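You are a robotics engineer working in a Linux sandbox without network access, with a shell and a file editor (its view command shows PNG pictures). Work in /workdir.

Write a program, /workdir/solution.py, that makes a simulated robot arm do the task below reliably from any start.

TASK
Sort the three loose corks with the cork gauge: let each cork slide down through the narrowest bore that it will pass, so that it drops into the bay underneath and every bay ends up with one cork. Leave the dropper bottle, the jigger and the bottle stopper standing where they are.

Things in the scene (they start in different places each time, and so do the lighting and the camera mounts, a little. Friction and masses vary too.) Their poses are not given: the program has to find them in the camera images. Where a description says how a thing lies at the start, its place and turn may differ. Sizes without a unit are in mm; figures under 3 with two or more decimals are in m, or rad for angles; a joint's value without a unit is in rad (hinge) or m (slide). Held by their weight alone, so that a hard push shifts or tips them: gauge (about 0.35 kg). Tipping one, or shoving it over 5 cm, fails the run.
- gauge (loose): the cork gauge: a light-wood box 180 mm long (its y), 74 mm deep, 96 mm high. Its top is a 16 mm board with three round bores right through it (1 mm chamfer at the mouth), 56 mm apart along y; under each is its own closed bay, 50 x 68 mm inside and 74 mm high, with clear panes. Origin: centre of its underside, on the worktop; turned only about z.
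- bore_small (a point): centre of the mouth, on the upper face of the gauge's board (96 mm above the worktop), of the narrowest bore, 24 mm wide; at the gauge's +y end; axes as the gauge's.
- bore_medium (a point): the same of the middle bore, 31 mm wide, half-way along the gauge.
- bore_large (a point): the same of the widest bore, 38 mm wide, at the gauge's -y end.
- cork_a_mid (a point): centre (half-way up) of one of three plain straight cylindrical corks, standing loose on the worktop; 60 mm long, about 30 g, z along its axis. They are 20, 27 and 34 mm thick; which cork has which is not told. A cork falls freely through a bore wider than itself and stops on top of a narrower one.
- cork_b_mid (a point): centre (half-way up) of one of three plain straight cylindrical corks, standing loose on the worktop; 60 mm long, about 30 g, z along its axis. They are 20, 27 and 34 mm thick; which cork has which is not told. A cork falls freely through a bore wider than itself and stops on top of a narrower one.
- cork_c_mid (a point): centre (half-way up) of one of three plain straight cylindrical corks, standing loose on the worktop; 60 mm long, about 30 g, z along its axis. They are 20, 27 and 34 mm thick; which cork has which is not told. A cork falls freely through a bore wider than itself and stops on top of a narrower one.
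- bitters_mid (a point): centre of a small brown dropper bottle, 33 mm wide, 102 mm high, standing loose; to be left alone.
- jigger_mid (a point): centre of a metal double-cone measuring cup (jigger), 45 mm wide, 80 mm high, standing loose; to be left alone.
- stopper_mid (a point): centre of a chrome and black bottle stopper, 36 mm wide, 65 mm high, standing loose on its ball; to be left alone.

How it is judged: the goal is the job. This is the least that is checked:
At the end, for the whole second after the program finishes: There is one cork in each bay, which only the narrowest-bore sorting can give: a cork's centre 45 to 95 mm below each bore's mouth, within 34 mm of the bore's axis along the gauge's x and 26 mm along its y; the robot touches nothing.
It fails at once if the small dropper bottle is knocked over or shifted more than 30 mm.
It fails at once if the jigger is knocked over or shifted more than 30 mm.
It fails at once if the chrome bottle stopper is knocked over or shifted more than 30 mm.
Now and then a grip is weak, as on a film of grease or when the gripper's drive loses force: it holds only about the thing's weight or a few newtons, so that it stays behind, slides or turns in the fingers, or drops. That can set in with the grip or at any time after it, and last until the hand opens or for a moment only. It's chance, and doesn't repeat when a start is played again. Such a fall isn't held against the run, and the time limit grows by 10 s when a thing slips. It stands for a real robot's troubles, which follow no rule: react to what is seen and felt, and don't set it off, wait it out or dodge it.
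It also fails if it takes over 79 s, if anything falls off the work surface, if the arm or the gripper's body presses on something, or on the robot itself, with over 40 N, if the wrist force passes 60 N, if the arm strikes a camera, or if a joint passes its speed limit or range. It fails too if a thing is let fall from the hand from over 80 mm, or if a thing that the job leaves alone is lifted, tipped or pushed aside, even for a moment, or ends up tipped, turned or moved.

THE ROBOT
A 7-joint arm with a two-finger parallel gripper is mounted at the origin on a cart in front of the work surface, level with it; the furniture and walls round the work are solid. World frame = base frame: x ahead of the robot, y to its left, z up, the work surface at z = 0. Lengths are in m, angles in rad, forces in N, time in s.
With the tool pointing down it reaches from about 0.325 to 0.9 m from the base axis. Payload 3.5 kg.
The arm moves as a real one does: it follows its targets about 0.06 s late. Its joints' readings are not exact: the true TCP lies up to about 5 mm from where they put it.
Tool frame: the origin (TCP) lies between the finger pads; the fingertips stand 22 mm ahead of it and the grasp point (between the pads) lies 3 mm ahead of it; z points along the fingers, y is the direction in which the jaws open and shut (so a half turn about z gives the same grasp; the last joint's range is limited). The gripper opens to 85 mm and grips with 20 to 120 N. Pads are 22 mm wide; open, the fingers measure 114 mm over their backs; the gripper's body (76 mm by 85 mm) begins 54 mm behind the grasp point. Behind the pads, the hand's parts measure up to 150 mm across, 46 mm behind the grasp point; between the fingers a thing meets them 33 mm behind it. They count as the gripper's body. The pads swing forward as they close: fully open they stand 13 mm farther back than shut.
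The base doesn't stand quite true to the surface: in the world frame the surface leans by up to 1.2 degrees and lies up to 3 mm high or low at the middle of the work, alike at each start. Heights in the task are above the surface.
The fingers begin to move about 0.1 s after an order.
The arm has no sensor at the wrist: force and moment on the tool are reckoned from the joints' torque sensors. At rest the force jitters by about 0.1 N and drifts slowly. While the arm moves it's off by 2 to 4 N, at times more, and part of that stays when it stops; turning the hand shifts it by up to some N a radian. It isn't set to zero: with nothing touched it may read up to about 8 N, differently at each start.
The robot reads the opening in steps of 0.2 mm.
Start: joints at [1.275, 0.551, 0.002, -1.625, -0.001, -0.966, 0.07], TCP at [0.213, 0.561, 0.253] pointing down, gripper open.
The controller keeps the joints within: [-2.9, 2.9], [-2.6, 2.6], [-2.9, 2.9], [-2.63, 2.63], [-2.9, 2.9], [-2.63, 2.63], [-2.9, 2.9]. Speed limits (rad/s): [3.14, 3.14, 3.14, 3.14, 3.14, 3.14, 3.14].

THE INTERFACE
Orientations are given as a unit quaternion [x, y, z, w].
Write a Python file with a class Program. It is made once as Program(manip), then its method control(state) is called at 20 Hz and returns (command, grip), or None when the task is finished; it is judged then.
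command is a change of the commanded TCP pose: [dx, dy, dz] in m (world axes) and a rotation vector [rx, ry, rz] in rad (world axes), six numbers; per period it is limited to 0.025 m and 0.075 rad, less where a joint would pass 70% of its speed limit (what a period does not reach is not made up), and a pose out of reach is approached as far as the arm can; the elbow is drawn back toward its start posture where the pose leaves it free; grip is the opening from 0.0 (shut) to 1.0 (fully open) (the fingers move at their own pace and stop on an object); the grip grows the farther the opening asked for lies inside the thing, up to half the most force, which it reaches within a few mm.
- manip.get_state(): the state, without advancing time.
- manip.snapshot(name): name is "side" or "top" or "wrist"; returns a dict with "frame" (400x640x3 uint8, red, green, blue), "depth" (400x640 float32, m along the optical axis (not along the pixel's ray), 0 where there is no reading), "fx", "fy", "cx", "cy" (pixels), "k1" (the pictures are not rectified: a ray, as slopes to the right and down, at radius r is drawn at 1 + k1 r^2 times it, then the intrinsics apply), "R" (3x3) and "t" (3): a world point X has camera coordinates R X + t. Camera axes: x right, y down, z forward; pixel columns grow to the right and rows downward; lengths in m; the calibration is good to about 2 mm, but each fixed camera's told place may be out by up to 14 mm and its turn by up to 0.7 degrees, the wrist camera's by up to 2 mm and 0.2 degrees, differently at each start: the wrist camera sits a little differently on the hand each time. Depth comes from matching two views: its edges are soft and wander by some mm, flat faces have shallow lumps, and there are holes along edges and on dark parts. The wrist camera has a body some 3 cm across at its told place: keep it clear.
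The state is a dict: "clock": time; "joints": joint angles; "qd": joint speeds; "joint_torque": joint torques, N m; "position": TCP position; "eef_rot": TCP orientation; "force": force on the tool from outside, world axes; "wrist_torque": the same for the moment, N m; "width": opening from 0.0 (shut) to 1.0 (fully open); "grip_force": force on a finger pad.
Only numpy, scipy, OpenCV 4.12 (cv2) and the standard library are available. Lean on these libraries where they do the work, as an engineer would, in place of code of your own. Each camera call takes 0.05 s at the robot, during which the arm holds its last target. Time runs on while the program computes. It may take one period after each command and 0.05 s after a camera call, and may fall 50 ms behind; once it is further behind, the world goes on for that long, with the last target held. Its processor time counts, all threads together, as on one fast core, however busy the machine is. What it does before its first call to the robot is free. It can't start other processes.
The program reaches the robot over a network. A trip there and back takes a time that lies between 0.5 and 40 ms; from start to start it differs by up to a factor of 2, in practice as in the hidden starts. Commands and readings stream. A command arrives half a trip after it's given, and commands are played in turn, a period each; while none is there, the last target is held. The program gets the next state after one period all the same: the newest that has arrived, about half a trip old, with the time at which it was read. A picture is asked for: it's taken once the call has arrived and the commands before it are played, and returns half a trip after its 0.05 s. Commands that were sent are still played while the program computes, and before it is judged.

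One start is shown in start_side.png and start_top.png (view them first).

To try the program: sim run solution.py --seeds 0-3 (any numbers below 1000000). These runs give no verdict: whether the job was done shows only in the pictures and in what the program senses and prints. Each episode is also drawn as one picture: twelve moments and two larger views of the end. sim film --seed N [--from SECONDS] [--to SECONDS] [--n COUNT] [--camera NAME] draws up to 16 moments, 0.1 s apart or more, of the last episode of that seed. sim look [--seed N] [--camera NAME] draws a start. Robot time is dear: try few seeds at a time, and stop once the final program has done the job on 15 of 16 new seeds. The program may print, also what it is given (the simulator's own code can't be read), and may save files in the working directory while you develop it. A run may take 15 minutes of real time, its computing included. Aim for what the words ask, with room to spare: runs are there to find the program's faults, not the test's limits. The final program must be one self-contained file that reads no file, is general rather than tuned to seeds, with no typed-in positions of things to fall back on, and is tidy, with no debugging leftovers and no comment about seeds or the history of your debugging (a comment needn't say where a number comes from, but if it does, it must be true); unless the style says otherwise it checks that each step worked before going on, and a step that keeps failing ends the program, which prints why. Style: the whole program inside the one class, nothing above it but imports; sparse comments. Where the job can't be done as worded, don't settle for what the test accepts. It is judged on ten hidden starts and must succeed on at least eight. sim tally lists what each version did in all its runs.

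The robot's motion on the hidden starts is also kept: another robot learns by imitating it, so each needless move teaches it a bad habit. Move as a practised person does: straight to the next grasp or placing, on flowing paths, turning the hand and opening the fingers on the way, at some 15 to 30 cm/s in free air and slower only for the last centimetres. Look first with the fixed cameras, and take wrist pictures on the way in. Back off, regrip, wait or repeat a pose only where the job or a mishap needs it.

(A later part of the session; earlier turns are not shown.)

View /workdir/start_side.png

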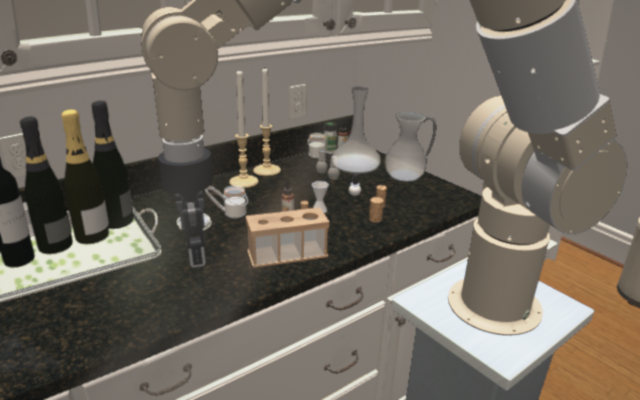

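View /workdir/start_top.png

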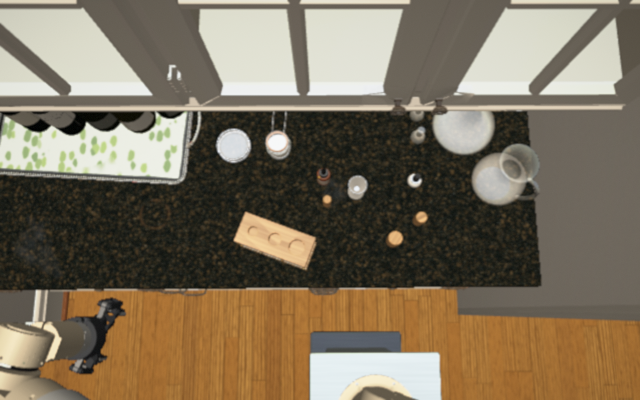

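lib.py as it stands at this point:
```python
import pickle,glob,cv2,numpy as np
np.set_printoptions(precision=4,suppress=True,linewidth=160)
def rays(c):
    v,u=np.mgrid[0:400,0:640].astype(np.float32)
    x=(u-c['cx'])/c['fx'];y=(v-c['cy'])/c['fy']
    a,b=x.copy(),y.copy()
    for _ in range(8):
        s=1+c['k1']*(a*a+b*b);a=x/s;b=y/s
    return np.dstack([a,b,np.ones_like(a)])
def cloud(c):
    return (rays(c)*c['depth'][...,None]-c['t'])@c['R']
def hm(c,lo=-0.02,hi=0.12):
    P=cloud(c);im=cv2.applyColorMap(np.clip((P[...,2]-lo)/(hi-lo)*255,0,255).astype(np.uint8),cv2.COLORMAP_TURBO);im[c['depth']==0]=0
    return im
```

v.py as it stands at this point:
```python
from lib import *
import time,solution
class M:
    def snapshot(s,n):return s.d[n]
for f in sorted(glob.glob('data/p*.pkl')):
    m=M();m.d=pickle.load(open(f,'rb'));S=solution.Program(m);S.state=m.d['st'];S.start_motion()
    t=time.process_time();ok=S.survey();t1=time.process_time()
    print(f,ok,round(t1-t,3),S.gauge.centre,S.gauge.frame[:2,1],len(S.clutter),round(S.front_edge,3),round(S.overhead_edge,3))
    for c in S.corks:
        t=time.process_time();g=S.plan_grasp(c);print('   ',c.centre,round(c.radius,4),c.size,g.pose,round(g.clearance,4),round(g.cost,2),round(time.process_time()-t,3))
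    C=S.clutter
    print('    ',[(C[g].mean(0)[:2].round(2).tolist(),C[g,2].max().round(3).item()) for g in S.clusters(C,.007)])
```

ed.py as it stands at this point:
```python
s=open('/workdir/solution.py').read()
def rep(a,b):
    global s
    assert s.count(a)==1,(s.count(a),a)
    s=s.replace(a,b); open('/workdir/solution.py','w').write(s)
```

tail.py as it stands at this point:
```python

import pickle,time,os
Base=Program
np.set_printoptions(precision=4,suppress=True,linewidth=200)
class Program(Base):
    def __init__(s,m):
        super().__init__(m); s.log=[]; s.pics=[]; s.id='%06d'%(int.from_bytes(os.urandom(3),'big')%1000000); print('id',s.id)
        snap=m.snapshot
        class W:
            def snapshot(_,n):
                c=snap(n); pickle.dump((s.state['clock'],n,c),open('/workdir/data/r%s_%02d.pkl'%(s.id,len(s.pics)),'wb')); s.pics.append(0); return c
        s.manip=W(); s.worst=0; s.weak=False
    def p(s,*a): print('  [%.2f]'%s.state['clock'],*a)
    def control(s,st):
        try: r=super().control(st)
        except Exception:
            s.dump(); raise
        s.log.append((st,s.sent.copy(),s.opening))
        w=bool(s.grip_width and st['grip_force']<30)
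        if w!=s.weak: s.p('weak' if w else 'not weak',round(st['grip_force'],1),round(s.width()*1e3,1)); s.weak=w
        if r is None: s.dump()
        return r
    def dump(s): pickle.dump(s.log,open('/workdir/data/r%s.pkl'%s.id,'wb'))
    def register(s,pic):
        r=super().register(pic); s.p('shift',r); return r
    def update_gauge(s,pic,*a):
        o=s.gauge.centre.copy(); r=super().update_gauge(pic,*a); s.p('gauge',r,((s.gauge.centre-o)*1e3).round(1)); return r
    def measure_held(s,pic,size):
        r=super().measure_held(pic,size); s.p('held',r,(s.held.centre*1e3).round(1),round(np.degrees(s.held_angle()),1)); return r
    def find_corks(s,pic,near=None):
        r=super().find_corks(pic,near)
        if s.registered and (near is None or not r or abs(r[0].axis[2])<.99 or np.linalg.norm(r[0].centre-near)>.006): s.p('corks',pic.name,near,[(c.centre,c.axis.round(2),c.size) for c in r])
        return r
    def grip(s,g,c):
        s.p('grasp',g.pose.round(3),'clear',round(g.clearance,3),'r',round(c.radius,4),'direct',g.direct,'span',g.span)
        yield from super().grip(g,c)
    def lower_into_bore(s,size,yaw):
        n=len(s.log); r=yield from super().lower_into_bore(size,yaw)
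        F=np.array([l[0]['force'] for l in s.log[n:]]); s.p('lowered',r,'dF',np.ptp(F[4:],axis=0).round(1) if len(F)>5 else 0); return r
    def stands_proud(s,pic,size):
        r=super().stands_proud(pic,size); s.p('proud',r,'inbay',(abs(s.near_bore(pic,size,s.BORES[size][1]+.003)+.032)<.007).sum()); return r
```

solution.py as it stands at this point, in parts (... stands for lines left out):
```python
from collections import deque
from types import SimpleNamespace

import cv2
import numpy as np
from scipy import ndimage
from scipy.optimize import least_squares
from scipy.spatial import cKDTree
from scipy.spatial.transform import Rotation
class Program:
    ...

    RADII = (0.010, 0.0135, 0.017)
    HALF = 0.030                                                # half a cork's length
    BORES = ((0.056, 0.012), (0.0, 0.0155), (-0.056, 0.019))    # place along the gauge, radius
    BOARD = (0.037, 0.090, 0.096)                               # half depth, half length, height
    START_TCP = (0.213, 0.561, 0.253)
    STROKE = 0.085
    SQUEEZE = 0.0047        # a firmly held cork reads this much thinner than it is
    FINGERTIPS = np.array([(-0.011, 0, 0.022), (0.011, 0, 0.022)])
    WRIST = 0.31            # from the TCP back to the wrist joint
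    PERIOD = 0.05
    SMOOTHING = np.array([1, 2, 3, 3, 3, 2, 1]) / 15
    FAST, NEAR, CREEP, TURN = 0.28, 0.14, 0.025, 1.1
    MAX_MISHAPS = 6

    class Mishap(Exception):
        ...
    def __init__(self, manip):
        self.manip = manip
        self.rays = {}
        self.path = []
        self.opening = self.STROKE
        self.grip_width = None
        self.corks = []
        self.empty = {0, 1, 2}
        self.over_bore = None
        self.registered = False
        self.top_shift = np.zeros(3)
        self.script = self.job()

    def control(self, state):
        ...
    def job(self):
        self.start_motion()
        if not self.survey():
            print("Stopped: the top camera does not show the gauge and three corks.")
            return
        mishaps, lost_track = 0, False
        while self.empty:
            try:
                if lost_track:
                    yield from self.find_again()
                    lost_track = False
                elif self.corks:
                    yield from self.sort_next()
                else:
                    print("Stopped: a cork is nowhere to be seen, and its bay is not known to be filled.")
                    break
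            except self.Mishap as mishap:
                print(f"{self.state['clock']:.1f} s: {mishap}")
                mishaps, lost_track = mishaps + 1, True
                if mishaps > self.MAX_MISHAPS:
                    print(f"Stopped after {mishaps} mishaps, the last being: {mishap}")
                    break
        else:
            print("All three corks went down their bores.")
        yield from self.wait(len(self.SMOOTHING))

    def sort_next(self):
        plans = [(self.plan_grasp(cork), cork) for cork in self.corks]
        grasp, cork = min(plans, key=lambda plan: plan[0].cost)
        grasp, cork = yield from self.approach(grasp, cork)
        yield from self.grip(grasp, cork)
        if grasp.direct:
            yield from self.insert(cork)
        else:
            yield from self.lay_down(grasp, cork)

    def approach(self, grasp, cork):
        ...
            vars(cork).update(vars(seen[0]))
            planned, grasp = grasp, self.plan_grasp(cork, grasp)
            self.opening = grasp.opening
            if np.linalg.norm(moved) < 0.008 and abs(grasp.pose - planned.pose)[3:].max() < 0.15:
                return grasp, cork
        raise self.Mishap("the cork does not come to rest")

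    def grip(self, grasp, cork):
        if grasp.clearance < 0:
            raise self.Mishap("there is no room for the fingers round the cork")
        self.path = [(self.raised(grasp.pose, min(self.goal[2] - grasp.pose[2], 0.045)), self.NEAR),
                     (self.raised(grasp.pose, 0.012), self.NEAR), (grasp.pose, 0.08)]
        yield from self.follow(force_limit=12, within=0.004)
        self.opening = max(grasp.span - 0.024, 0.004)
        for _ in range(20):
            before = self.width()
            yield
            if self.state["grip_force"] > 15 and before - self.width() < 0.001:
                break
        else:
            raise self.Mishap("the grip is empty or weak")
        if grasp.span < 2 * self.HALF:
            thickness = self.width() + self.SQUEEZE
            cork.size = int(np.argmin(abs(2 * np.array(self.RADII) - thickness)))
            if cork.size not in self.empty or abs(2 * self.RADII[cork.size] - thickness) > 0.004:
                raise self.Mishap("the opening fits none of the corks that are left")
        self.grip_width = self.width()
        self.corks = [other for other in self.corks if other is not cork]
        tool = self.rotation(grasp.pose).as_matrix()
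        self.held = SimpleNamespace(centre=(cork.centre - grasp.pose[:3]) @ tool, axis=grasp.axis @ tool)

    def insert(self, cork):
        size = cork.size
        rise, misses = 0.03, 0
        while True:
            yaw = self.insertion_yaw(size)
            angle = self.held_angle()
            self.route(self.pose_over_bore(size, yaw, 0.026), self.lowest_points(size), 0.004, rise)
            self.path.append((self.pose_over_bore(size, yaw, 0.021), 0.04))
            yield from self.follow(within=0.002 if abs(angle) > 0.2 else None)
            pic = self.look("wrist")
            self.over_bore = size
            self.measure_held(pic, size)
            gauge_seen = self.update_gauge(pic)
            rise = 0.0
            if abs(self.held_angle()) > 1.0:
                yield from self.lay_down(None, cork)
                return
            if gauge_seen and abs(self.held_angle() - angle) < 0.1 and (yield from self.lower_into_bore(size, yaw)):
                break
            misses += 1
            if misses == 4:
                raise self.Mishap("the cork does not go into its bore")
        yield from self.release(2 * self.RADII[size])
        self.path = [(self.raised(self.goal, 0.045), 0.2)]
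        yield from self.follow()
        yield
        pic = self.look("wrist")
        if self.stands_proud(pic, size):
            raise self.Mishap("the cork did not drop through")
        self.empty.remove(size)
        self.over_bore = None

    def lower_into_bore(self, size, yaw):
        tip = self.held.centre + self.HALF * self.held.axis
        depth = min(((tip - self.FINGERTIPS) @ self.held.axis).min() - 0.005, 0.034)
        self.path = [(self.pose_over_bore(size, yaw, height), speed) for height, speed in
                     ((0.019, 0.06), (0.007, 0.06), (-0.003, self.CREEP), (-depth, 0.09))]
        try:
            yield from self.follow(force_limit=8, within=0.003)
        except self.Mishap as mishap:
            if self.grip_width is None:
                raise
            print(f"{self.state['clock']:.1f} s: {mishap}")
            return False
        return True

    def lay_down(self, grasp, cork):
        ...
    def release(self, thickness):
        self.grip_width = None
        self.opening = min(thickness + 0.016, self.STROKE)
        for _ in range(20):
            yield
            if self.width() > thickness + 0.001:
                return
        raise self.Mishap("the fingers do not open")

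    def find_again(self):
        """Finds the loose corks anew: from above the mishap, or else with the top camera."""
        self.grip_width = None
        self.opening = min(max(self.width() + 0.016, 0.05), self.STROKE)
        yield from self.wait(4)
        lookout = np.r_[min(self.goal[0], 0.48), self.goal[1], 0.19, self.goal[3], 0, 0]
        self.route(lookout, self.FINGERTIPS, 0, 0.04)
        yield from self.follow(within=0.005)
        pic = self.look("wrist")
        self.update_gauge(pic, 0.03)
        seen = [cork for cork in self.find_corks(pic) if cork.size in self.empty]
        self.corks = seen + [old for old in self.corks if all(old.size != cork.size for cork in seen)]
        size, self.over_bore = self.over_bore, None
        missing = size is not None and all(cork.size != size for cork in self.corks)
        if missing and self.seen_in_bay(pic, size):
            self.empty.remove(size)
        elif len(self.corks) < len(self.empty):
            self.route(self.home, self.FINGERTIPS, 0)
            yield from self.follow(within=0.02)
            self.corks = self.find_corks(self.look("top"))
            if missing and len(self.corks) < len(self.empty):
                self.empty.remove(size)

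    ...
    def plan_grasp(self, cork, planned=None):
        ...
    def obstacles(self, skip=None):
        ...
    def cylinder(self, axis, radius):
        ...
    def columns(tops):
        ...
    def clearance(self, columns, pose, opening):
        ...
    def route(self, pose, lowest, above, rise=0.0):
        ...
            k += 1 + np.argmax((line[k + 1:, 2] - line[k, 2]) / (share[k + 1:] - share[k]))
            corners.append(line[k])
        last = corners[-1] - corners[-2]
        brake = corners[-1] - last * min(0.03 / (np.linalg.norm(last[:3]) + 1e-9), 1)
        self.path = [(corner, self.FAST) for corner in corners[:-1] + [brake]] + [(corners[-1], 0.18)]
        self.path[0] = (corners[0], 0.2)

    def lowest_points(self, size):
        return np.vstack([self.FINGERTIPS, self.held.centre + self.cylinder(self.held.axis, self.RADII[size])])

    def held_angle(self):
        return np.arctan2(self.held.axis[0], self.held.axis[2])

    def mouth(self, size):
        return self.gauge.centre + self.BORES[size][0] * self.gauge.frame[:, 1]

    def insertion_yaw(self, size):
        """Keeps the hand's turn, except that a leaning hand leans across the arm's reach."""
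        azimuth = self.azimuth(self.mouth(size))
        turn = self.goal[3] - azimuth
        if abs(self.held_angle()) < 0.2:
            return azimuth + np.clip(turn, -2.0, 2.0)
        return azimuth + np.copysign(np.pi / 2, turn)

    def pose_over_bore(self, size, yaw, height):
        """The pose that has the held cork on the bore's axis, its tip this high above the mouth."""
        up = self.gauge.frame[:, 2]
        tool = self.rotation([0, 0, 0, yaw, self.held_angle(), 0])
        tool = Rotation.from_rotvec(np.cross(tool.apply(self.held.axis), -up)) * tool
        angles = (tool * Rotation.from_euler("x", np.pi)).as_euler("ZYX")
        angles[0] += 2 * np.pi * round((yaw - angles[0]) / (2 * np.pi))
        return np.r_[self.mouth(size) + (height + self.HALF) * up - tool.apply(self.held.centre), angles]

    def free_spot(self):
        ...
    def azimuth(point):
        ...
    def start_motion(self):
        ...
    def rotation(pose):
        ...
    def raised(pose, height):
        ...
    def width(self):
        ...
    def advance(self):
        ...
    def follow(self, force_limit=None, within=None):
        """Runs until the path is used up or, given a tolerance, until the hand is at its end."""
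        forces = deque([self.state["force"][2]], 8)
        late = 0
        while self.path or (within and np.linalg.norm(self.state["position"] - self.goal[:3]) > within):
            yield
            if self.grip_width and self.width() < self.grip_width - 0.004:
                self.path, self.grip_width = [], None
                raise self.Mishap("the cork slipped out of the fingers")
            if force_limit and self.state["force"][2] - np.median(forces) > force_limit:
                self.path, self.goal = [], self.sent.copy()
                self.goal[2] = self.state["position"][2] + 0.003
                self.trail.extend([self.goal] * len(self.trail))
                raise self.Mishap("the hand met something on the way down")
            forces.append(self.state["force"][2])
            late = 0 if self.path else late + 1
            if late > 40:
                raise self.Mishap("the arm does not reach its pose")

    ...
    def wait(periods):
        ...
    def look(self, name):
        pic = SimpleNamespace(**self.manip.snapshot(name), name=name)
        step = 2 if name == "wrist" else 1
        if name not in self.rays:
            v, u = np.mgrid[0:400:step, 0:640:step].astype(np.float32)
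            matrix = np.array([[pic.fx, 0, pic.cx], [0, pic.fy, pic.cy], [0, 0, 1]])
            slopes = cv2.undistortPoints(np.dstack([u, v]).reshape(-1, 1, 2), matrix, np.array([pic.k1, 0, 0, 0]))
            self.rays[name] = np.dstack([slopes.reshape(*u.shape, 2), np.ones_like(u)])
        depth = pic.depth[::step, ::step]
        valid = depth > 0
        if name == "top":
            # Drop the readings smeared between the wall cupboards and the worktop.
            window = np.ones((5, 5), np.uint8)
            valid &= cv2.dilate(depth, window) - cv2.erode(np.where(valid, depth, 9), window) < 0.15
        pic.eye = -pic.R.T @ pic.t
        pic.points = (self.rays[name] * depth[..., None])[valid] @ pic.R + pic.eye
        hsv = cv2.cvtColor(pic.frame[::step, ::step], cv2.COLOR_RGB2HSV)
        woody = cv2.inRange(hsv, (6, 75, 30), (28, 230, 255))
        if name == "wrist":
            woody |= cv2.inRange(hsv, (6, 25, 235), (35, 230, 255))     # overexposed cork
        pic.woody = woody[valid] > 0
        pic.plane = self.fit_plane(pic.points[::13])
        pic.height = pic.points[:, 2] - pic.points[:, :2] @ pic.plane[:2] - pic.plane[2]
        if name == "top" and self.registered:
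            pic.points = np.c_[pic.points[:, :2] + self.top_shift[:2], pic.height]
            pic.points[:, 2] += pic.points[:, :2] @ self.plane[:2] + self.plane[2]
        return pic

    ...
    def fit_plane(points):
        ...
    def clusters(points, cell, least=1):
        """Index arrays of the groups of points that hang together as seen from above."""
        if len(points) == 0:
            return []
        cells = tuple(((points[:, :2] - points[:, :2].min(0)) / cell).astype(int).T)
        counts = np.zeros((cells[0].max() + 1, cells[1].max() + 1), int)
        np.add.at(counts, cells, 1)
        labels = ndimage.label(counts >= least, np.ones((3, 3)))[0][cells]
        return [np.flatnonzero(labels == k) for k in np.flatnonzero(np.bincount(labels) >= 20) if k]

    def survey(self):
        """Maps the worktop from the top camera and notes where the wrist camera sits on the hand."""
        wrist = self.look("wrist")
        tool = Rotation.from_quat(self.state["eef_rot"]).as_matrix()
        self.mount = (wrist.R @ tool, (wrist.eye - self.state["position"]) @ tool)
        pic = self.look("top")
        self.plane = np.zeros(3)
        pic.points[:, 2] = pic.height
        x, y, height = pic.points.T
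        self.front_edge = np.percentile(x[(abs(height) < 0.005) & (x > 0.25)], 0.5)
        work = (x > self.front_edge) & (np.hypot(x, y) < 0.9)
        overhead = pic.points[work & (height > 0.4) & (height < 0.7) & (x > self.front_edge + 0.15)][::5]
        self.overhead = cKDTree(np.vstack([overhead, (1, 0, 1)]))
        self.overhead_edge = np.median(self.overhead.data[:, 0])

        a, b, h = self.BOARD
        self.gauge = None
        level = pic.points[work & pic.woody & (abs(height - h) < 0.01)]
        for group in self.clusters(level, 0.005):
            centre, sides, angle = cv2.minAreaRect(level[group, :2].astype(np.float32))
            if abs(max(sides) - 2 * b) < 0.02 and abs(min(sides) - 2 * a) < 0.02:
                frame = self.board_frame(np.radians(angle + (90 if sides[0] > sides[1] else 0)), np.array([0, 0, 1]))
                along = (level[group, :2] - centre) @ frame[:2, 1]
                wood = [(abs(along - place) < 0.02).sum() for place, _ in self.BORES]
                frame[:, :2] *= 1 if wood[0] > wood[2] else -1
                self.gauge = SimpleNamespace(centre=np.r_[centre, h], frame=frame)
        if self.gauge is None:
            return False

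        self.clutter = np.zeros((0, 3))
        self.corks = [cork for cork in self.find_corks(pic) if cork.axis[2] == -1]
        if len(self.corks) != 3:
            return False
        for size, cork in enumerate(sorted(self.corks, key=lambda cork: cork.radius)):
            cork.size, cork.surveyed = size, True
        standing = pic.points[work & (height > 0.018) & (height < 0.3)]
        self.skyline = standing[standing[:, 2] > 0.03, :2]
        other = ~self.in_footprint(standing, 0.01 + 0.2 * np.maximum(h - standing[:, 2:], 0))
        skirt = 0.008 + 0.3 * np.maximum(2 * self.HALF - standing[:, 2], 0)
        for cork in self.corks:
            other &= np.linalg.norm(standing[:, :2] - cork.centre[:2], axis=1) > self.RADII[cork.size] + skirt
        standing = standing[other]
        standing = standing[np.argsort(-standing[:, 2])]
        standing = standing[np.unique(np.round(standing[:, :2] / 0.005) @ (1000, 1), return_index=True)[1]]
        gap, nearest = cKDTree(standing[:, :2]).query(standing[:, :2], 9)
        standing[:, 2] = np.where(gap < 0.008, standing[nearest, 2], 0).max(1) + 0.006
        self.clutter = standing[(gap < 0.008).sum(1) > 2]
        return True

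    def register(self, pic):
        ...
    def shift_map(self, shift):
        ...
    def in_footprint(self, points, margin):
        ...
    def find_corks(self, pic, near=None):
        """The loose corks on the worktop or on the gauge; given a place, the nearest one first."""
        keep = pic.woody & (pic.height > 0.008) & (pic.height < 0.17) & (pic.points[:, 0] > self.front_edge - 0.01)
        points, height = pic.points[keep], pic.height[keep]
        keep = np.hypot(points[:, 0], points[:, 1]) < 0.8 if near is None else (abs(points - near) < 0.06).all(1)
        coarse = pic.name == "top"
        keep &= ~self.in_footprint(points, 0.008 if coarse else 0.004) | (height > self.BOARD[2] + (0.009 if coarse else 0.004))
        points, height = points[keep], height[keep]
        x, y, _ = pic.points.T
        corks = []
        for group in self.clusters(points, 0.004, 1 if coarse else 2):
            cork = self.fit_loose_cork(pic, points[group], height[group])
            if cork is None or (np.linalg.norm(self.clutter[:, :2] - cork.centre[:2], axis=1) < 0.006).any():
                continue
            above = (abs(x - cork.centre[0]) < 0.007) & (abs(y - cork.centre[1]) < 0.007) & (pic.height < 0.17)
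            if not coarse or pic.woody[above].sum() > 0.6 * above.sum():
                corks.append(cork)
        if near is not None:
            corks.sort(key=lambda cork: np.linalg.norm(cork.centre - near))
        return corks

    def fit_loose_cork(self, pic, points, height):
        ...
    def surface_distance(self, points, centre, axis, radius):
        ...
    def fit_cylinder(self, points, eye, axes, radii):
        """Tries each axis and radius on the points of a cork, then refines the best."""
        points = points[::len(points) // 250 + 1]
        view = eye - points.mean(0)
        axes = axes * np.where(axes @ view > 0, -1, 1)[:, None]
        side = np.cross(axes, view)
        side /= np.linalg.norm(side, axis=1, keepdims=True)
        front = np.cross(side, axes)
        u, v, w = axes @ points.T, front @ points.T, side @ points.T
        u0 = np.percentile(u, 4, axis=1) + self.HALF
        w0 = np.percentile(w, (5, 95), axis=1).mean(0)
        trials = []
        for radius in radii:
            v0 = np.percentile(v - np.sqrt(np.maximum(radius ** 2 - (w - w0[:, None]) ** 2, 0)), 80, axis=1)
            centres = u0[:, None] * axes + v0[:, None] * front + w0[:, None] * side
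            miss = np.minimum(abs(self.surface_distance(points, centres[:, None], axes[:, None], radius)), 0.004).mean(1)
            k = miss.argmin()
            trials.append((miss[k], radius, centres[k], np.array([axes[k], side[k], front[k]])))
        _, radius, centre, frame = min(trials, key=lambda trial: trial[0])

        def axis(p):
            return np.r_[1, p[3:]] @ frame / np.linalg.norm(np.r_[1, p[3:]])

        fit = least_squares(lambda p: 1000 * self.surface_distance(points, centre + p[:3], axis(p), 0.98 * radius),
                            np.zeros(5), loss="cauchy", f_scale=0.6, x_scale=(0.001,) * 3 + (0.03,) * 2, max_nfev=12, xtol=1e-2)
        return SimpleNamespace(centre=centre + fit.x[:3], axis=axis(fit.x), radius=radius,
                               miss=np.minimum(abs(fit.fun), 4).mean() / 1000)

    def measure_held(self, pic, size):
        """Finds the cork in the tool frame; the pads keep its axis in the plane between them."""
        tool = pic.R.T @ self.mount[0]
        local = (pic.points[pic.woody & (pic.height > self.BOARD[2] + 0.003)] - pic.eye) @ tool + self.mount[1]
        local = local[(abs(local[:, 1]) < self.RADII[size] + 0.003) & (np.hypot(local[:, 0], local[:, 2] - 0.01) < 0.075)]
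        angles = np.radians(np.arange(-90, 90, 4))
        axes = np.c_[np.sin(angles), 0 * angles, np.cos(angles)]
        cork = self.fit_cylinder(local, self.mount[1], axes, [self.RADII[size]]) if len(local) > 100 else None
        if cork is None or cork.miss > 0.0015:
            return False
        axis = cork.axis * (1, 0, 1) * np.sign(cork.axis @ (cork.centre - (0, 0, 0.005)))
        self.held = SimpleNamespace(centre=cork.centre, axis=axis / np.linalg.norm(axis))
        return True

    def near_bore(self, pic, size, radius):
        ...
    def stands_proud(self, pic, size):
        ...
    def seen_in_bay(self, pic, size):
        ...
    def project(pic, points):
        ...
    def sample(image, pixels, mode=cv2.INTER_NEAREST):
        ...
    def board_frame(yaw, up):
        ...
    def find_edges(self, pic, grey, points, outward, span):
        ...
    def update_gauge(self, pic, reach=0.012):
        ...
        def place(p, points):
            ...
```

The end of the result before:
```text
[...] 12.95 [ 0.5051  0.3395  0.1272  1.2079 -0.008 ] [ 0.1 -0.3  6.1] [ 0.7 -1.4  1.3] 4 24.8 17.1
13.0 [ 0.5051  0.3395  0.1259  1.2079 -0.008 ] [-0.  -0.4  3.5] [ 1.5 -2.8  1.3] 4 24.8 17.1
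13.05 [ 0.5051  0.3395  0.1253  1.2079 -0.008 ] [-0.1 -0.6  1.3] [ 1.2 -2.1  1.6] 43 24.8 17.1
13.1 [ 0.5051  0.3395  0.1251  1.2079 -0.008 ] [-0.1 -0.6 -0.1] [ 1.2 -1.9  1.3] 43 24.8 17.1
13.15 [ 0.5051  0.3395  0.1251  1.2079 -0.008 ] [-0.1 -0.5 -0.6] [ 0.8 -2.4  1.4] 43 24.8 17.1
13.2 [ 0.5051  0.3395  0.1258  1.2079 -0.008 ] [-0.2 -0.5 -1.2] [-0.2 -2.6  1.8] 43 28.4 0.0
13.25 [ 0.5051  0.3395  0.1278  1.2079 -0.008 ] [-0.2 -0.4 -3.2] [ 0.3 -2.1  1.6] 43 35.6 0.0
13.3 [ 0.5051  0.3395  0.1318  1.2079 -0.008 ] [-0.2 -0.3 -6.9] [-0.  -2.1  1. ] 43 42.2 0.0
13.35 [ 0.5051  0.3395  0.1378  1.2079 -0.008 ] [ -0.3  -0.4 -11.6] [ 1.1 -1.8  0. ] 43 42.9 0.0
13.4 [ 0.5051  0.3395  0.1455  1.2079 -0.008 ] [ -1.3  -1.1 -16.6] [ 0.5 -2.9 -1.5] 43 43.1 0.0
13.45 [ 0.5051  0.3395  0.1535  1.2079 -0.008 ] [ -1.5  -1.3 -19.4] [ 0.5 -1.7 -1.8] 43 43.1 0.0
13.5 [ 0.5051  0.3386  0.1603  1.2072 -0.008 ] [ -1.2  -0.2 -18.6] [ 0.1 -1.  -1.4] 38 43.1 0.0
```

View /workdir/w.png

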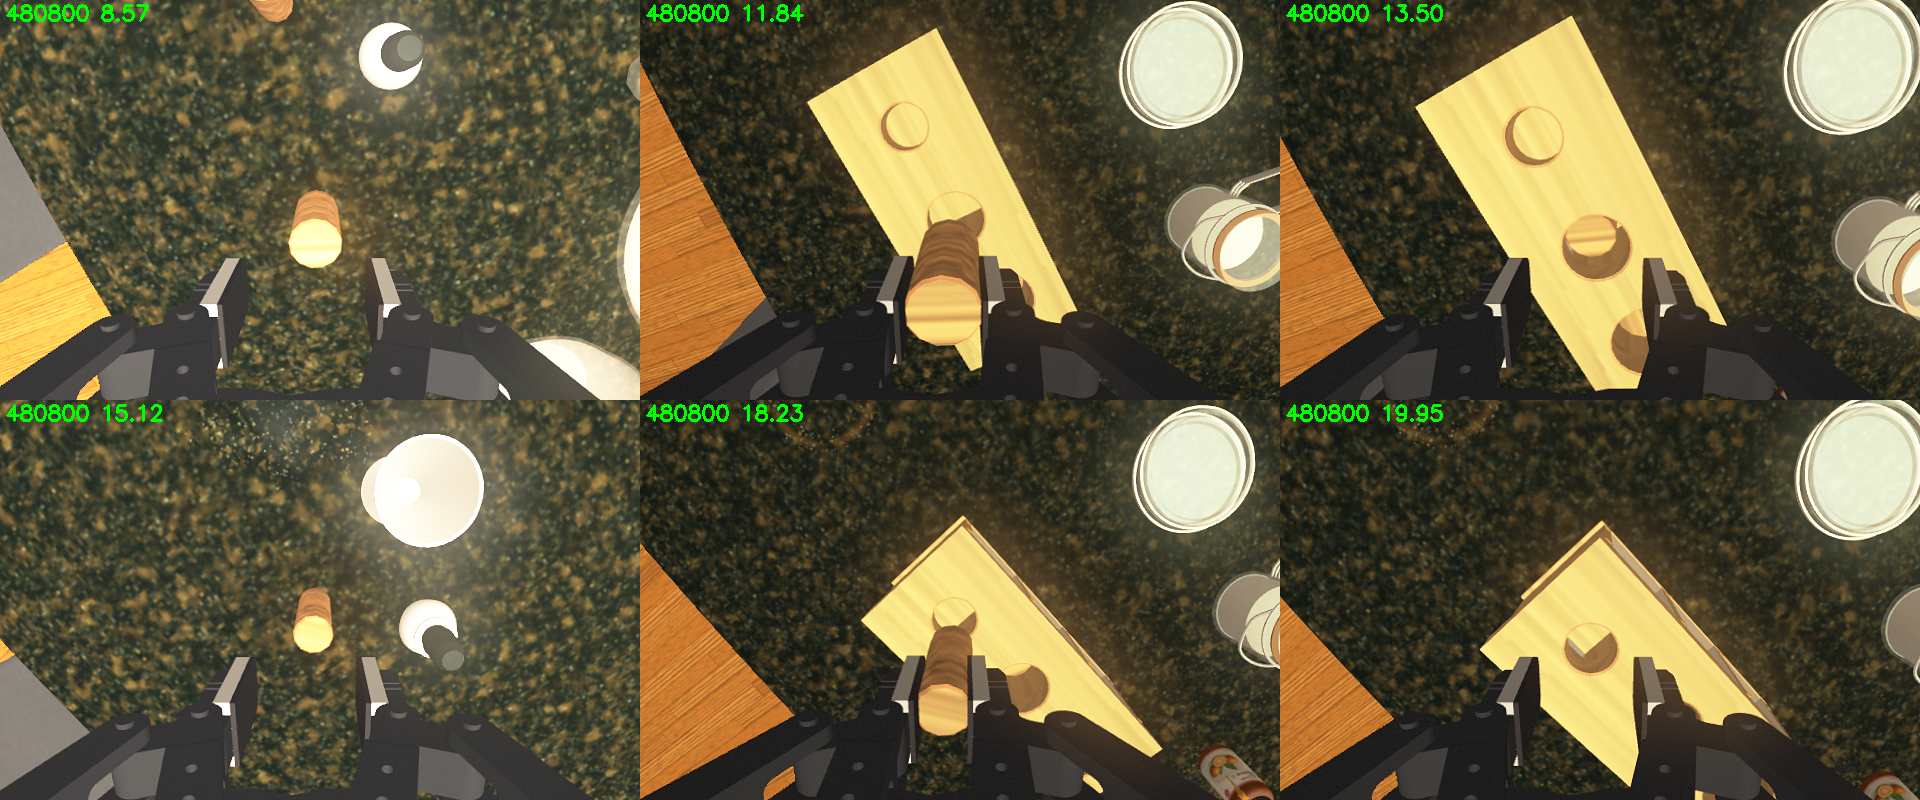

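```bash
cd /workdir; cat > v.py <<'E'
from lib import *
import solution
from scipy.spatial.transform import Rotation as Ro
pics=[pickle.load(open(f,'rb')) for f in sorted(glob.glob('data/r480800_*'))];log=pickle.load(open('data/r480800.pkl','rb'))
class M:
    def snapshot(s,n):return s.L.pop(0)
m=M();m.L=[pics[0][2],pics[1][2],pics[7][2]];S=solution.Program(m);S.state=log[0][0];S.start_motion();S.survey()
pic=S.look('wrist')
f=S.fit_cylinder
def g(*a):
    r=f(*a);print(len(a[0]),a[0].min(0),a[0].max(0),r);return r
S.fit_cylinder=g
print(S.measure_held(pic,1))
E
python3 v.py
```

```text
2154 [-0.0575 -0.0162 -0.0482] [0.0162 0.0165 0.0806] namespace(centre=array([-0.0187, -0.0024,  0.0084]), axis=array([-0.9997, -0.0219, -0.0098]), radius=0.0135, miss=np.float64(0.0019169490162247995))
False
```

```bash
cd /workdir; python3 - <<'E'
from ed import rep
rep("(6, 75, 30)","(6, 75, 40)")
rep('''        """Index arrays of the groups of points that hang together as seen from above."""
        if len(points) == 0:
            return []
        cells = tuple(((points[:, :2] - points[:, :2].min(0)) / cell).astype(int).T)
        counts = np.zeros((cells[0].max() + 1, cells[1].max() + 1), int)
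        np.add.at(counts, cells, 1)
        labels = ndimage.label(counts >= least, np.ones((3, 3)))[0][cells]
''','''        """Index arrays of the groups of points that hang together."""
        if len(points) == 0:
            return []
        cells = tuple(((points - points.min(0)) / cell).astype(int).T)
        counts = np.zeros(np.max(cells, 1) + 1, int)
        np.add.at(counts, cells, 1)
        labels = ndimage.label(counts >= least, np.ones((3,) * counts.ndim))[0][cells]
''')
rep("self.clusters(level, 0.005)","self.clusters(level[:, :2], 0.005)")
rep("self.clusters(points, 0.004, 1 if coarse else 2)","self.clusters(points[:, :2], 0.004, 1 if coarse else 2)")
rep("""        angles = np.radians(np.arange(-90, 90, 4))
        axes = np.c_[np.sin(angles), 0 * angles, np.cos(angles)]
        cork = self.fit_cylinder(local, self.mount[1], axes, [self.RADII[size]]) if len(local) > 100 else None
        if cork is None or cork.miss > 0.0015:
            return False
""","""        local = local[max(self.clusters(local, 0.003, 3), key=len, default=[])]
        if len(local) < 100:
            return False
        angles = np.radians(np.arange(-90, 90, 4))
        cork = self.fit_cylinder(local, self.mount[1], np.c_[np.sin(angles), 0 * angles, np.cos(angles)], [self.RADII[size]])
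        if cork.miss > 0.0012:
            return False
""")
E
python3 v.py
```

```text
1815 [-0.0133 -0.0154 -0.0325] [0.0132 0.0165 0.0513] namespace(centre=array([-0.018 , -0.0069,  0.0092]), axis=array([-0.9638, -0.2654,  0.0271]), radius=0.0135, miss=np.float64(0.0016140294152217172))
False
```

```bash
cd /workdir; cat >> v.py <<'E'
im=pic.frame.copy();hsv=cv2.cvtColor(im,cv2.COLOR_RGB2HSV)
w=cv2.inRange(hsv,(6,75,40),(28,230,255));im2=im.copy();im2[w>0]=(0,255,0)
cv2.imwrite('w.png',cv2.resize(np.hstack([im[200:,200:400,::-1],im2[200:,200:400]]),None,fx=4,fy=4,interpolation=0))
print(hsv[230:350:8,305],hsv[260:370:10,262],hsv[260:370:10,344])
E
python3 v.py | tr '\n' ' '
```

View /workdir/w.png

```text
1815 [-0.0133 -0.0154 -0.0325] [0.0132 0.0165 0.0513] namespace(centre=array([-0.018 , -0.0069,  0.0092]), axis=array([-0.9638, -0.2654,  0.0271]), radius=0.0135, miss=np.float64(0.0016140294152217172)) False [[ 14 150 151]  [ 15 157 138]  [ 14 154 137]  [ 15 156 126]  [ 14 149 115]  [ 14 154 131]  [ 15 157 236]  [ 20 140 239]  [ 20 140 238]  [ 20 138 238]  [ 23 133 249]  [ 18 144 212]  [ 24 126 253]  [ 24 126 252]  [ 19 143 226]] [[ 18  51 114]  [ 18  49 105]  [  9  56  32]  [  0  23  33]  [ 13  58  31]  [  0  18  29]  [ 30  47  27]  [ 30   9  28]  [ 20  26  29]  [ 36  41  31]  [ 27  77  33]] [[ 15  67 118]  [ 15 136  60]  [ 13 108  59]  [ 12 104  54]  [ 14  98  52]  [ 14  65  74]  [ 12  58  75]  [ 14  55  70]  [ 16  40  70]  [ 15  46  33]  [160  26  29]]
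```

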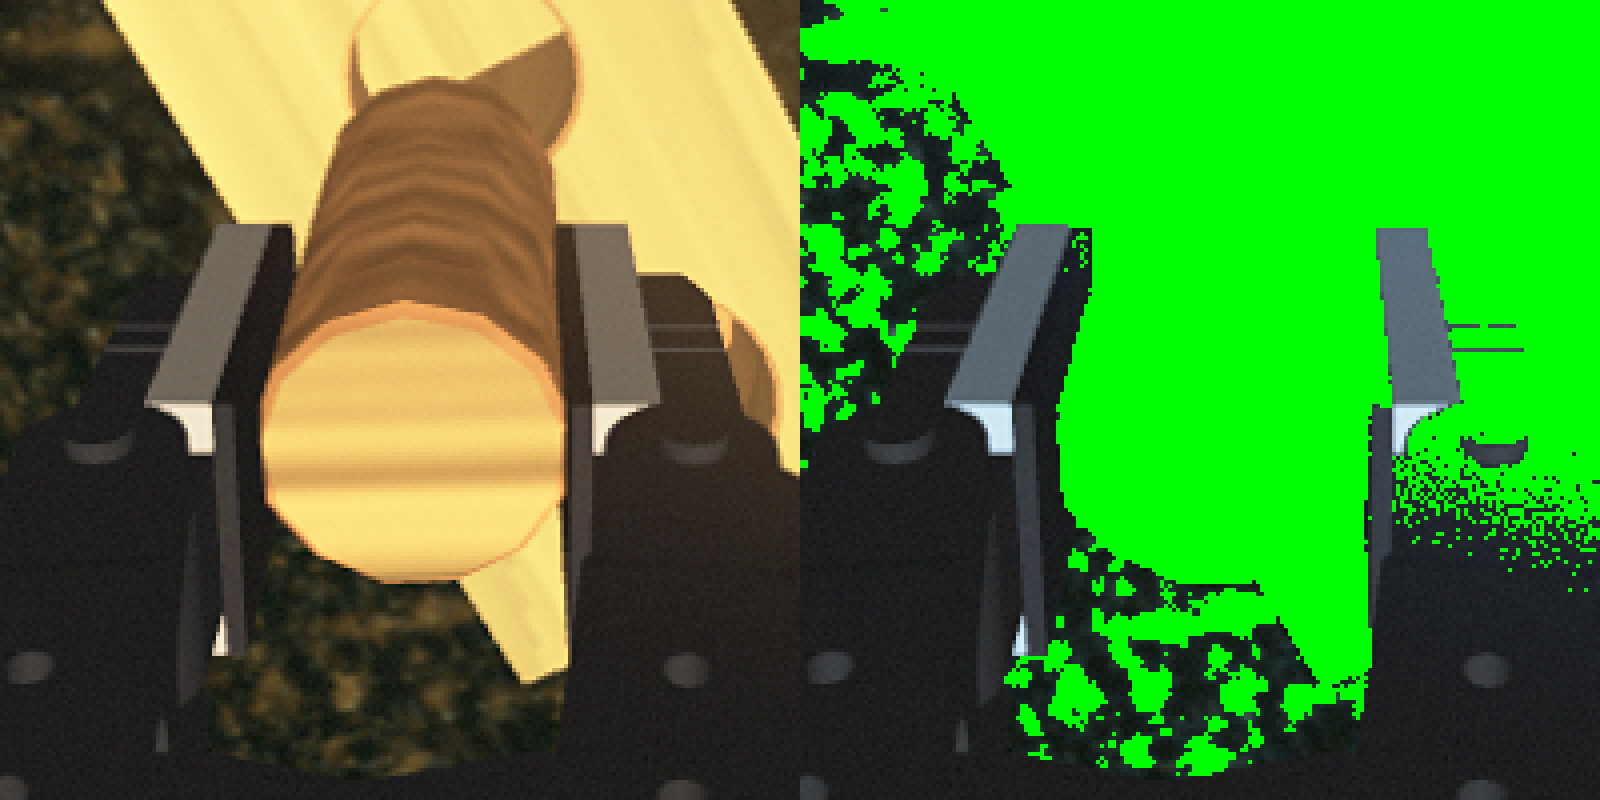

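```bash
cd /workdir; python3 - <<'E'
from ed import rep
import ed
rep("(6, 75, 40)","(6, 75, 70)")
rep("""        u0 = np.percentile(u, 4, axis=1) + self.HALF
""","""        ends = np.percentile(u, (3, 20), axis=1) + self.HALF
""")
rep("""            centres = u0[:, None] * axes + v0[:, None] * front + w0[:, None] * side
            miss = np.minimum(abs(self.surface_distance(points, centres[:, None], axes[:, None], radius)), 0.004).mean(1)
            k = miss.argmin()
            trials.append((miss[k], radius, centres[k], np.array([axes[k], side[k], front[k]])))
""","""            across = np.hypot(v - v0[:, None], w - w0[:, None]) - radius
            for u0 in ends:
                miss = np.minimum(abs(np.maximum(across, abs(u - u0[:, None]) - self.HALF)), 0.004).mean(1)
                k = miss.argmin()
                frame = np.array([axes[k], front[k], side[k]])
                trials.append((miss[k], radius, np.array([u0[k], v0[k], w0[k]]) @ frame, frame))
""")
s=ed.s
a=s.index("    def grip(self");b=s.index("    def lower_into_bore")
rep(s[a:b],'''    def grip(self, grasp, cork):
        if grasp.clearance < 0:
            raise self.Mishap("there is no room for the fingers round the cork")
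        self.path = [(self.raised(grasp.pose, min(self.goal[2] - grasp.pose[2], 0.05)), self.NEAR),
                     (self.raised(grasp.pose, 0.012), self.NEAR), (grasp.pose, 0.08)]
        yield from self.follow(force_limit=12, within=0.004)
        for _ in range(3):
            if (yield from self.close(grasp.span)):
                break
            self.report("the grip is weak, gripping again")
            yield from self.release(grasp.span)
        else:
            raise self.Mishap("the grip stays weak")
        if grasp.span < 2 * self.HALF:
            thickness = self.width() + self.SQUEEZE
            cork.size = int(np.argmin(abs(2 * np.array(self.RADII) - thickness)))
            if cork.size not in self.empty:
                raise self.Mishap("the opening fits none of the corks that are left")
        self.corks = [other for other in self.corks if other is not cork]
        tool = self.rotation(grasp.pose).as_matrix()
        self.held = SimpleNamespace(centre=(cork.centre - grasp.pose[:3]) @ tool, axis=grasp.axis @ tool,
                                    size=cork.size, width=self.width())

    def close(self, span):
        """Shuts the fingers on the cork and tells whether they hold it firmly."""
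        self.opening = max(span - 0.024, 0.004)
        for tick in range(20):
            before = self.width()
            yield
            if self.width() < self.opening + 0.004:
                raise self.Mishap("the fingers closed on nothing")
            if tick > 3 and before - self.width() < 0.001 and self.state["grip_force"] > self.FIRM:
                return True
        return False

    def insert(self):
        size = self.held.size
        for attempt in range(4):
            yaw, angle = self.insertion_yaw(), self.held_angle()
            self.route(self.pose_over_bore(yaw, 0.026), self.lowest_points(), 0.004, 0 if attempt else 0.03)
            self.path.append((self.pose_over_bore(yaw, 0.021), 0.04))
            yield from self.follow(within=0.0015 if attempt or abs(angle) > 0.2 else None)
            pic = self.look("wrist")
            self.over_bore = size
            seen = self.measure_held(pic) & self.update_gauge(pic)
            if abs(self.held_angle()) > 1.0:
                raise self.Mishap("the cork has turned too far in the fingers")
            if (seen or attempt) and abs(self.held_angle() - angle) < 0.1 and (yield from self.lower_into_bore(yaw)):
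                break
        else:
            raise self.Mishap("the cork does not go into its bore")
        yield from self.release(2 * self.RADII[size])
        self.path = [(self.raised(self.goal, 0.045), 0.2)]
        yield from self.follow()
        yield
        if self.stands_proud(self.look("wrist"), size):
            raise self.Mishap("the cork did not drop through")
        self.empty.remove(size)
        self.over_bore = None

''')
s=ed.s
a=s.index("    def lower_into_bore");b=s.index("        self.opening = min(thickness + 0.016")
rep(s[a:b],'''    def lower_into_bore(self, yaw):
        tip = self.held.centre + self.HALF * self.held.axis
        depth = min(((tip - self.FINGERTIPS) @ self.held.axis).min() - 0.005, 0.034)
        self.path = [(self.pose_over_bore(yaw, height), speed) for height, speed in
                     ((0.019, 0.06), (0.007, 0.06), (-0.003, self.CREEP), (-depth, 0.09))]
        try:
            yield from self.follow(force_limit=8, within=0.003)
        except self.Contact:
            self.report("the cork met the rim, aiming again")
            return False
        return True

    def set_down(self, pitch):
        """Puts the held cork on a free spot; a lying one is turned across the arm's reach."""
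        held = self.held
        spot = self.free_spot()
        along = self.rotation([0, 0, 0, 0, pitch, 0]).apply(held.axis)
        across = self.azimuth(along) if abs(along[2]) < 0.5 else 0
        yaws = self.azimuth(spot) + np.pi / 2 - across + np.pi * np.arange(-2, 3)
        yaws = yaws[abs(yaws - self.azimuth(spot)) < 2.0]
        pose = np.array([*spot, 0, yaws[abs(yaws - self.goal[3]).argmin()], pitch, 0])
        tool = self.rotation(pose)
        ground = self.plane @ np.r_[spot, 1]
        pose[:2] -= tool.apply(held.centre)[:2]
        pose[2] = ground + 0.002 - tool.apply(self.lowest_points())[:, 2].min()
        self.over_bore = None
        self.route(pose, self.lowest_points(), 0.03, 0.03)
        self.path += [(self.raised(pose, 0.012), self.NEAR), (pose, self.CREEP)]
        with suppress(self.Contact):
            yield from self.follow(force_limit=12, within=0.002)
        yield from self.release(held.width + self.SQUEEZE)
        self.corks.append(SimpleNamespace(centre=pose[:3] + tool.apply(held.centre), axis=tool.apply(held.axis),
                                          size=held.size, support=ground, surveyed=False))

    def release(self, thickness):
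        self.held = None
''')
rep("from types import","from contextlib import suppress\nfrom types import")
rep("""            yield from self.insert(cork)
        else:
            yield from self.lay_down(grasp, cork)
""","""            yield from self.insert()
        else:
            yield from self.set_down(grasp.pose[4])
""")
rep("""        self.grip_width = None
        self.corks = []""","""        self.held = None
        self.corks = []""")
rep("""        pass

""","""        pass

    class Contact(Mishap):
        pass

""")
rep("""                if lost_track:
""","""                if self.held:
                    angle = self.held_angle()
                    yield from self.set_down(angle if abs(angle) < 0.8 else angle - np.copysign(np.pi / 2, angle))
                elif lost_track:
""")
rep("""                print(f"{self.state['clock']:.1f} s: {mishap}")
                mishaps""","""                self.report(mishap)
                mishaps""")
rep("""    def sort_next(self):""","""    def report(self, event):
        print(f"{self.state['clock']:.1f} s: {event}")

    def sort_next(self):""")
rep("""        self.grip_width = None
        self.opening = min(max""","""        self.opening = min(max""")
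rep("""            if self.grip_width and self.width() < self.grip_width - 0.004:
                self.path, self.grip_width = [], None""","""            if self.held and self.width() < self.held.width - 0.004:
                self.path, self.held = [], None""")
rep("""raise self.Mishap("the hand met""","""raise self.Contact("the hand met""")
rep("""    def lowest_points(self, size):
        return np.vstack([self.FINGERTIPS, self.held.centre + self.cylinder(self.held.axis, self.RADII[size])])""","""    def lowest_points(self):
        return np.vstack([self.FINGERTIPS, self.held.centre + self.cylinder(self.held.axis, self.RADII[self.held.size])])""")
rep("def insertion_yaw(self, size):","def insertion_yaw(self):")
rep("azimuth = self.azimuth(self.mouth(size))","azimuth = self.azimuth(self.mouth(self.held.size))")
rep("def pose_over_bore(self, size, yaw, height):","def pose_over_bore(self, yaw, height):")
rep("np.r_[self.mouth(size) + (height","np.r_[self.mouth(self.held.size) + (height")
rep("""    def measure_held(self, pic, size):""","""    def measure_held(self, pic):""")
rep("""        tool = pic.R.T @ self.mount[0]
""","""        radius = self.RADII[self.held.size]
        tool = pic.R.T @ self.mount[0]
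""")
rep("< self.RADII[size] + 0.003) & (np.hypot","< radius + 0.003) & (np.hypot")
rep("np.cos(angles)], [self.RADII[size]])","np.cos(angles)], [radius])")
rep("self.held = SimpleNamespace(centre=cork.centre, axis=axis / np.linalg.norm(axis))","self.held.centre, self.held.axis = cork.centre, axis / np.linalg.norm(axis)")
rep("""    SQUEEZE = 0.0047        # a firmly held cork reads this much thinner than it is
""","""    SQUEEZE = 0.0042        # a firmly held cork reads about this much thinner than it is
    FIRM = 30               # least pad force of a sound grip
""")
E
python3 - <<'E'
s=open('/workdir/tail.py').read()
s=s.replace("s.grip_width and","s.held and").replace("measure_held(s,pic,size)","measure_held(s,pic)").replace("measure_held(pic,size)","measure_held(pic)").replace("(s,size,yaw)","(s,yaw)").replace("(size,yaw)","(yaw)").replace("'r',round(c.radius,4)","'size',c.size")
s=s.replace("        s.log.append((st,s.sent.copy(),s.opening))","        s.log.append((st,s.sent.copy(),s.opening))")
open('/workdir/tail.py','w').write(s)
E
cat solution.py tail.py > dev.py; sim run dev.py --seeds 4-11 > o.txt; grep -v 'proud False\|gauge True\|lowered True\|drawn' o.txt
```

```text
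seed 4: ran (20.11 s)
  peaks (forces smoothed over 0.04 s; joint_speed as a share of its limit): {'wrist_N': 6.45, 'joint_speed': 0.25}
  printed:
    id 215321
      [2.33] gauge False [0. 0. 0.]
      [2.33] shift [ 0.013 -0.003]
      [3.19] grasp [ 0.493 -0.125  0.053  1.208  0.     0.   ] clear 0.038 size 1 direct True span 0.027
      [6.21] held True [-1.5 -1.3 26.9] 0.2
      [8.99] grasp [0.469 0.063 0.054 0.684 0.    0.   ] clear 0.023 size 2 direct True span 0.034
      [11.26] held True [-1.3 -1.4 26.5] 0.5
      [13.99] grasp [0.543 0.052 0.054 0.423 0.    0.   ] clear 0.026 size 0 direct True span 0.02
      [16.66] held True [-1.2 -1.1 26.1] 0.3
    All three corks went down their bores.
seed 5: ran (21.39 s)
  peaks (forces smoothed over 0.04 s; joint_speed as a share of its limit): {'wrist_N': 6.64, 'joint_speed': 0.25}
  printed:
    id 356930
      [2.02] gauge False [0. 0. 0.]
      [2.02] shift [0.004 0.004]
      [2.78] grasp [ 0.446 -0.029  0.055  1.208  0.     0.   ] clear 0.041 size 0 direct True span 0.02
      [6.05] held True [-0.8 -0.9 26.9] 0.5
      [9.38] grasp [0.438 0.057 0.055 0.161 0.    0.   ] clear 0.024 size 2 direct True span 0.034
      [12.05] held True [-5.8 -0.8 26.6] -0.0
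      [15.13] grasp [0.493 0.047 0.055 0.161 0.    0.   ] clear 0.04 size 1 direct True span 0.027
      [17.95] held True [-1.3 -0.6 26.4] 0.4
    All three corks went down their bores.
seed 6: ran (20.82 s, 0.06 s of it while the program computed)
  peaks (forces smoothed over 0.04 s; joint_speed as a share of its limit): {'wrist_N': 6.42, 'joint_speed': 0.23}
  printed:
    id 373665
      [2.13] shift [0.004 0.003]
      [2.95] grasp [ 0.523 -0.022  0.057  1.208  0.     0.   ] clear 0.021 size 2 direct True span 0.034
      [5.41] held True [-1.2 -1.  27.2] 0.5
      [8.59] grasp [ 0.492 -0.127  0.057  1.208  0.     0.   ] clear 0.031 size 1 direct True span 0.027
      [11.55] held True [-1.  -0.7 26.7] 0.3
      [14.72] grasp [ 0.541  0.05   0.057 -0.101  0.     0.   ] clear 0.023 size 0 direct True span 0.02
      [17.39] held True [-1.3 -0.6 26.5] -0.3
    All three corks went down their bores.
seed 7: ran (22.21 s, 0.06 s of it while the program computed)
  peaks (forces smoothed over 0.04 s; joint_speed as a share of its limit): {'wrist_N': 6.19, 'joint_speed': 0.24}
  printed:
    id 915114
      [1.48] shift [0.003 0.   ]
      [2.29] grasp [0.453 0.154 0.058 1.208 0.    0.   ] clear 0.065 size 0 direct True span 0.02
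      [4.91] held True [-1.1 -1.7 26.7] 0.2
      [8.94] corks wrist [ 0.4084 -0.1169  0.0295] [(array([ 0.4079, -0.1235,  0.0303]), array([ 0.,  0., -1.]), 2)]
      [8.94] grasp [ 0.408 -0.123  0.056  1.208  0.     0.   ] clear 0.076 size 2 direct True span 0.034
      [10.66] weak 13.7 31.6
      [10.91] not weak 59.3 29.9
      [12.11] held True [-0.7 -2.  33.9] 0.8
      [15.59] grasp [ 0.511 -0.046  0.056  0.946  0.     0.   ] clear 0.022 size 1 direct True span 0.027
      [18.76] held True [-1.1 -1.8 26.8] 0.3
    All three corks went down their bores.
seed 8: ran (21.56 s)
  peaks (forces smoothed over 0.04 s; joint_speed as a share of its limit): {'wrist_N': 6.33, 'joint_speed': 0.22}
  printed:
    id 002909
      [1.62] shift [0.003 0.007]
      [2.43] corks wrist [0.4922 0.1155 0.0317] [(array([0.4954, 0.1229, 0.0314]), array([ 0.,  0., -1.]), 0)]
      [2.43] grasp [0.495 0.123 0.057 1.208 0.    0.   ] clear 0.023 size 0 direct True span 0.02
      [5.20] held True [-3.2 -2.2 27.2] 0.7
      [8.62] grasp [0.467 0.048 0.057 1.208 0.    0.   ] clear 0.046 size 2 direct True span 0.034
      [11.13] held True [-1.4 -2.  27. ] 0.4
      [14.71] grasp [ 0.475 -0.124  0.056  1.208  0.     0.   ] clear 0.024 size 1 direct True span 0.027
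      [18.12] held True [-1.3 -1.9 26.8] 0.5
    All three corks went down their bores.
seed 9: ran (21.15 s)
  peaks (forces smoothed over 0.04 s; joint_speed as a share of its limit): {'wrist_N': 6.4, 'joint_speed': 0.27}
  printed:
    id 528920
      [2.27] gauge False [0. 0. 0.]
      [2.27] shift [-0.007 -0.003]
      [3.08] grasp [ 0.407 -0.127  0.056  1.208  0.     0.   ] clear 0.15 size 0 direct True span 0.02
      [6.45] held True [-1.9 -0.4 26.9] 0.0
      [9.68] grasp [ 0.435  0.076  0.057 -0.101  0.     0.   ] clear 0.027 size 2 direct True span 0.034
      [12.15] held True [-1.6 -0.5 26.8] -0.3
      [15.03] grasp [ 0.49   0.033  0.056 -0.101  0.     0.   ] clear 0.053 size 1 direct True span 0.027
      [17.70] held True [-1.9 -0.4 26.6] 0.3
    All three corks went down their bores.
seed 10: ran (20.51 s)
  peaks (forces smoothed over 0.04 s; joint_speed as a share of its limit): {'wrist_N': 6.16, 'joint_speed': 0.21}
  printed:
    id 928507
      [1.52] shift [ 0.    -0.004]
      [2.34] grasp [0.495 0.149 0.055 1.208 0.    0.   ] clear 0.024 size 0 direct True span 0.02
      [5.00] held True [-1.5 -2.3 26.2] 0.7
      [8.18] grasp [0.476 0.056 0.055 1.208 0.    0.   ] clear 0.033 size 2 direct True span 0.034
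      [10.54] held True [-1.1 -2.8 26.4] 0.4
      [13.97] corks wrist [ 0.4519 -0.1253  0.0257] [(array([ 0.448 , -0.1326,  0.0278]), array([ 0.,  0., -1.]), 1)]
      [13.97] grasp [ 0.448 -0.133  0.054  1.208  0.     0.   ] clear 0.068 size 1 direct True span 0.027
      [15.23] weak 14.8 24.5
      [17.13] held True [-1.3 -2.8 25.8] 0.0
      [18.34] not weak 9.4 25.3
    All three corks went down their bores.
seed 11: ran (20.07 s, 0.05 s of it while the program computed)
  peaks (forces smoothed over 0.04 s; joint_speed as a share of its limit): {'wrist_N': 6.24, 'joint_speed': 0.21}
  printed:
    id 122999
      [1.42] gauge False [0. 0. 0.]
      [1.42] shift [0.017 0.   ]
      [2.23] grasp [0.439 0.159 0.057 1.208 0.    0.   ] clear 0.017 size 1 direct True span 0.027
      [4.65] held True [-1.1 -0.9 27.3] 0.3
      [8.03] grasp [ 0.439 -0.052  0.056  1.208  0.     0.   ] clear 0.027 size 2 direct True span 0.034
      [10.74] held True [-1.3 -0.7 27.1] 0.1
      [13.72] grasp [ 0.502 -0.017  0.056  0.684  0.     0.   ] clear 0.022 size 0 direct True span 0.02
      [16.63] held True [-1.2 -0.8 27.1] -0.1
    All three corks went down their bores.
8 run
```

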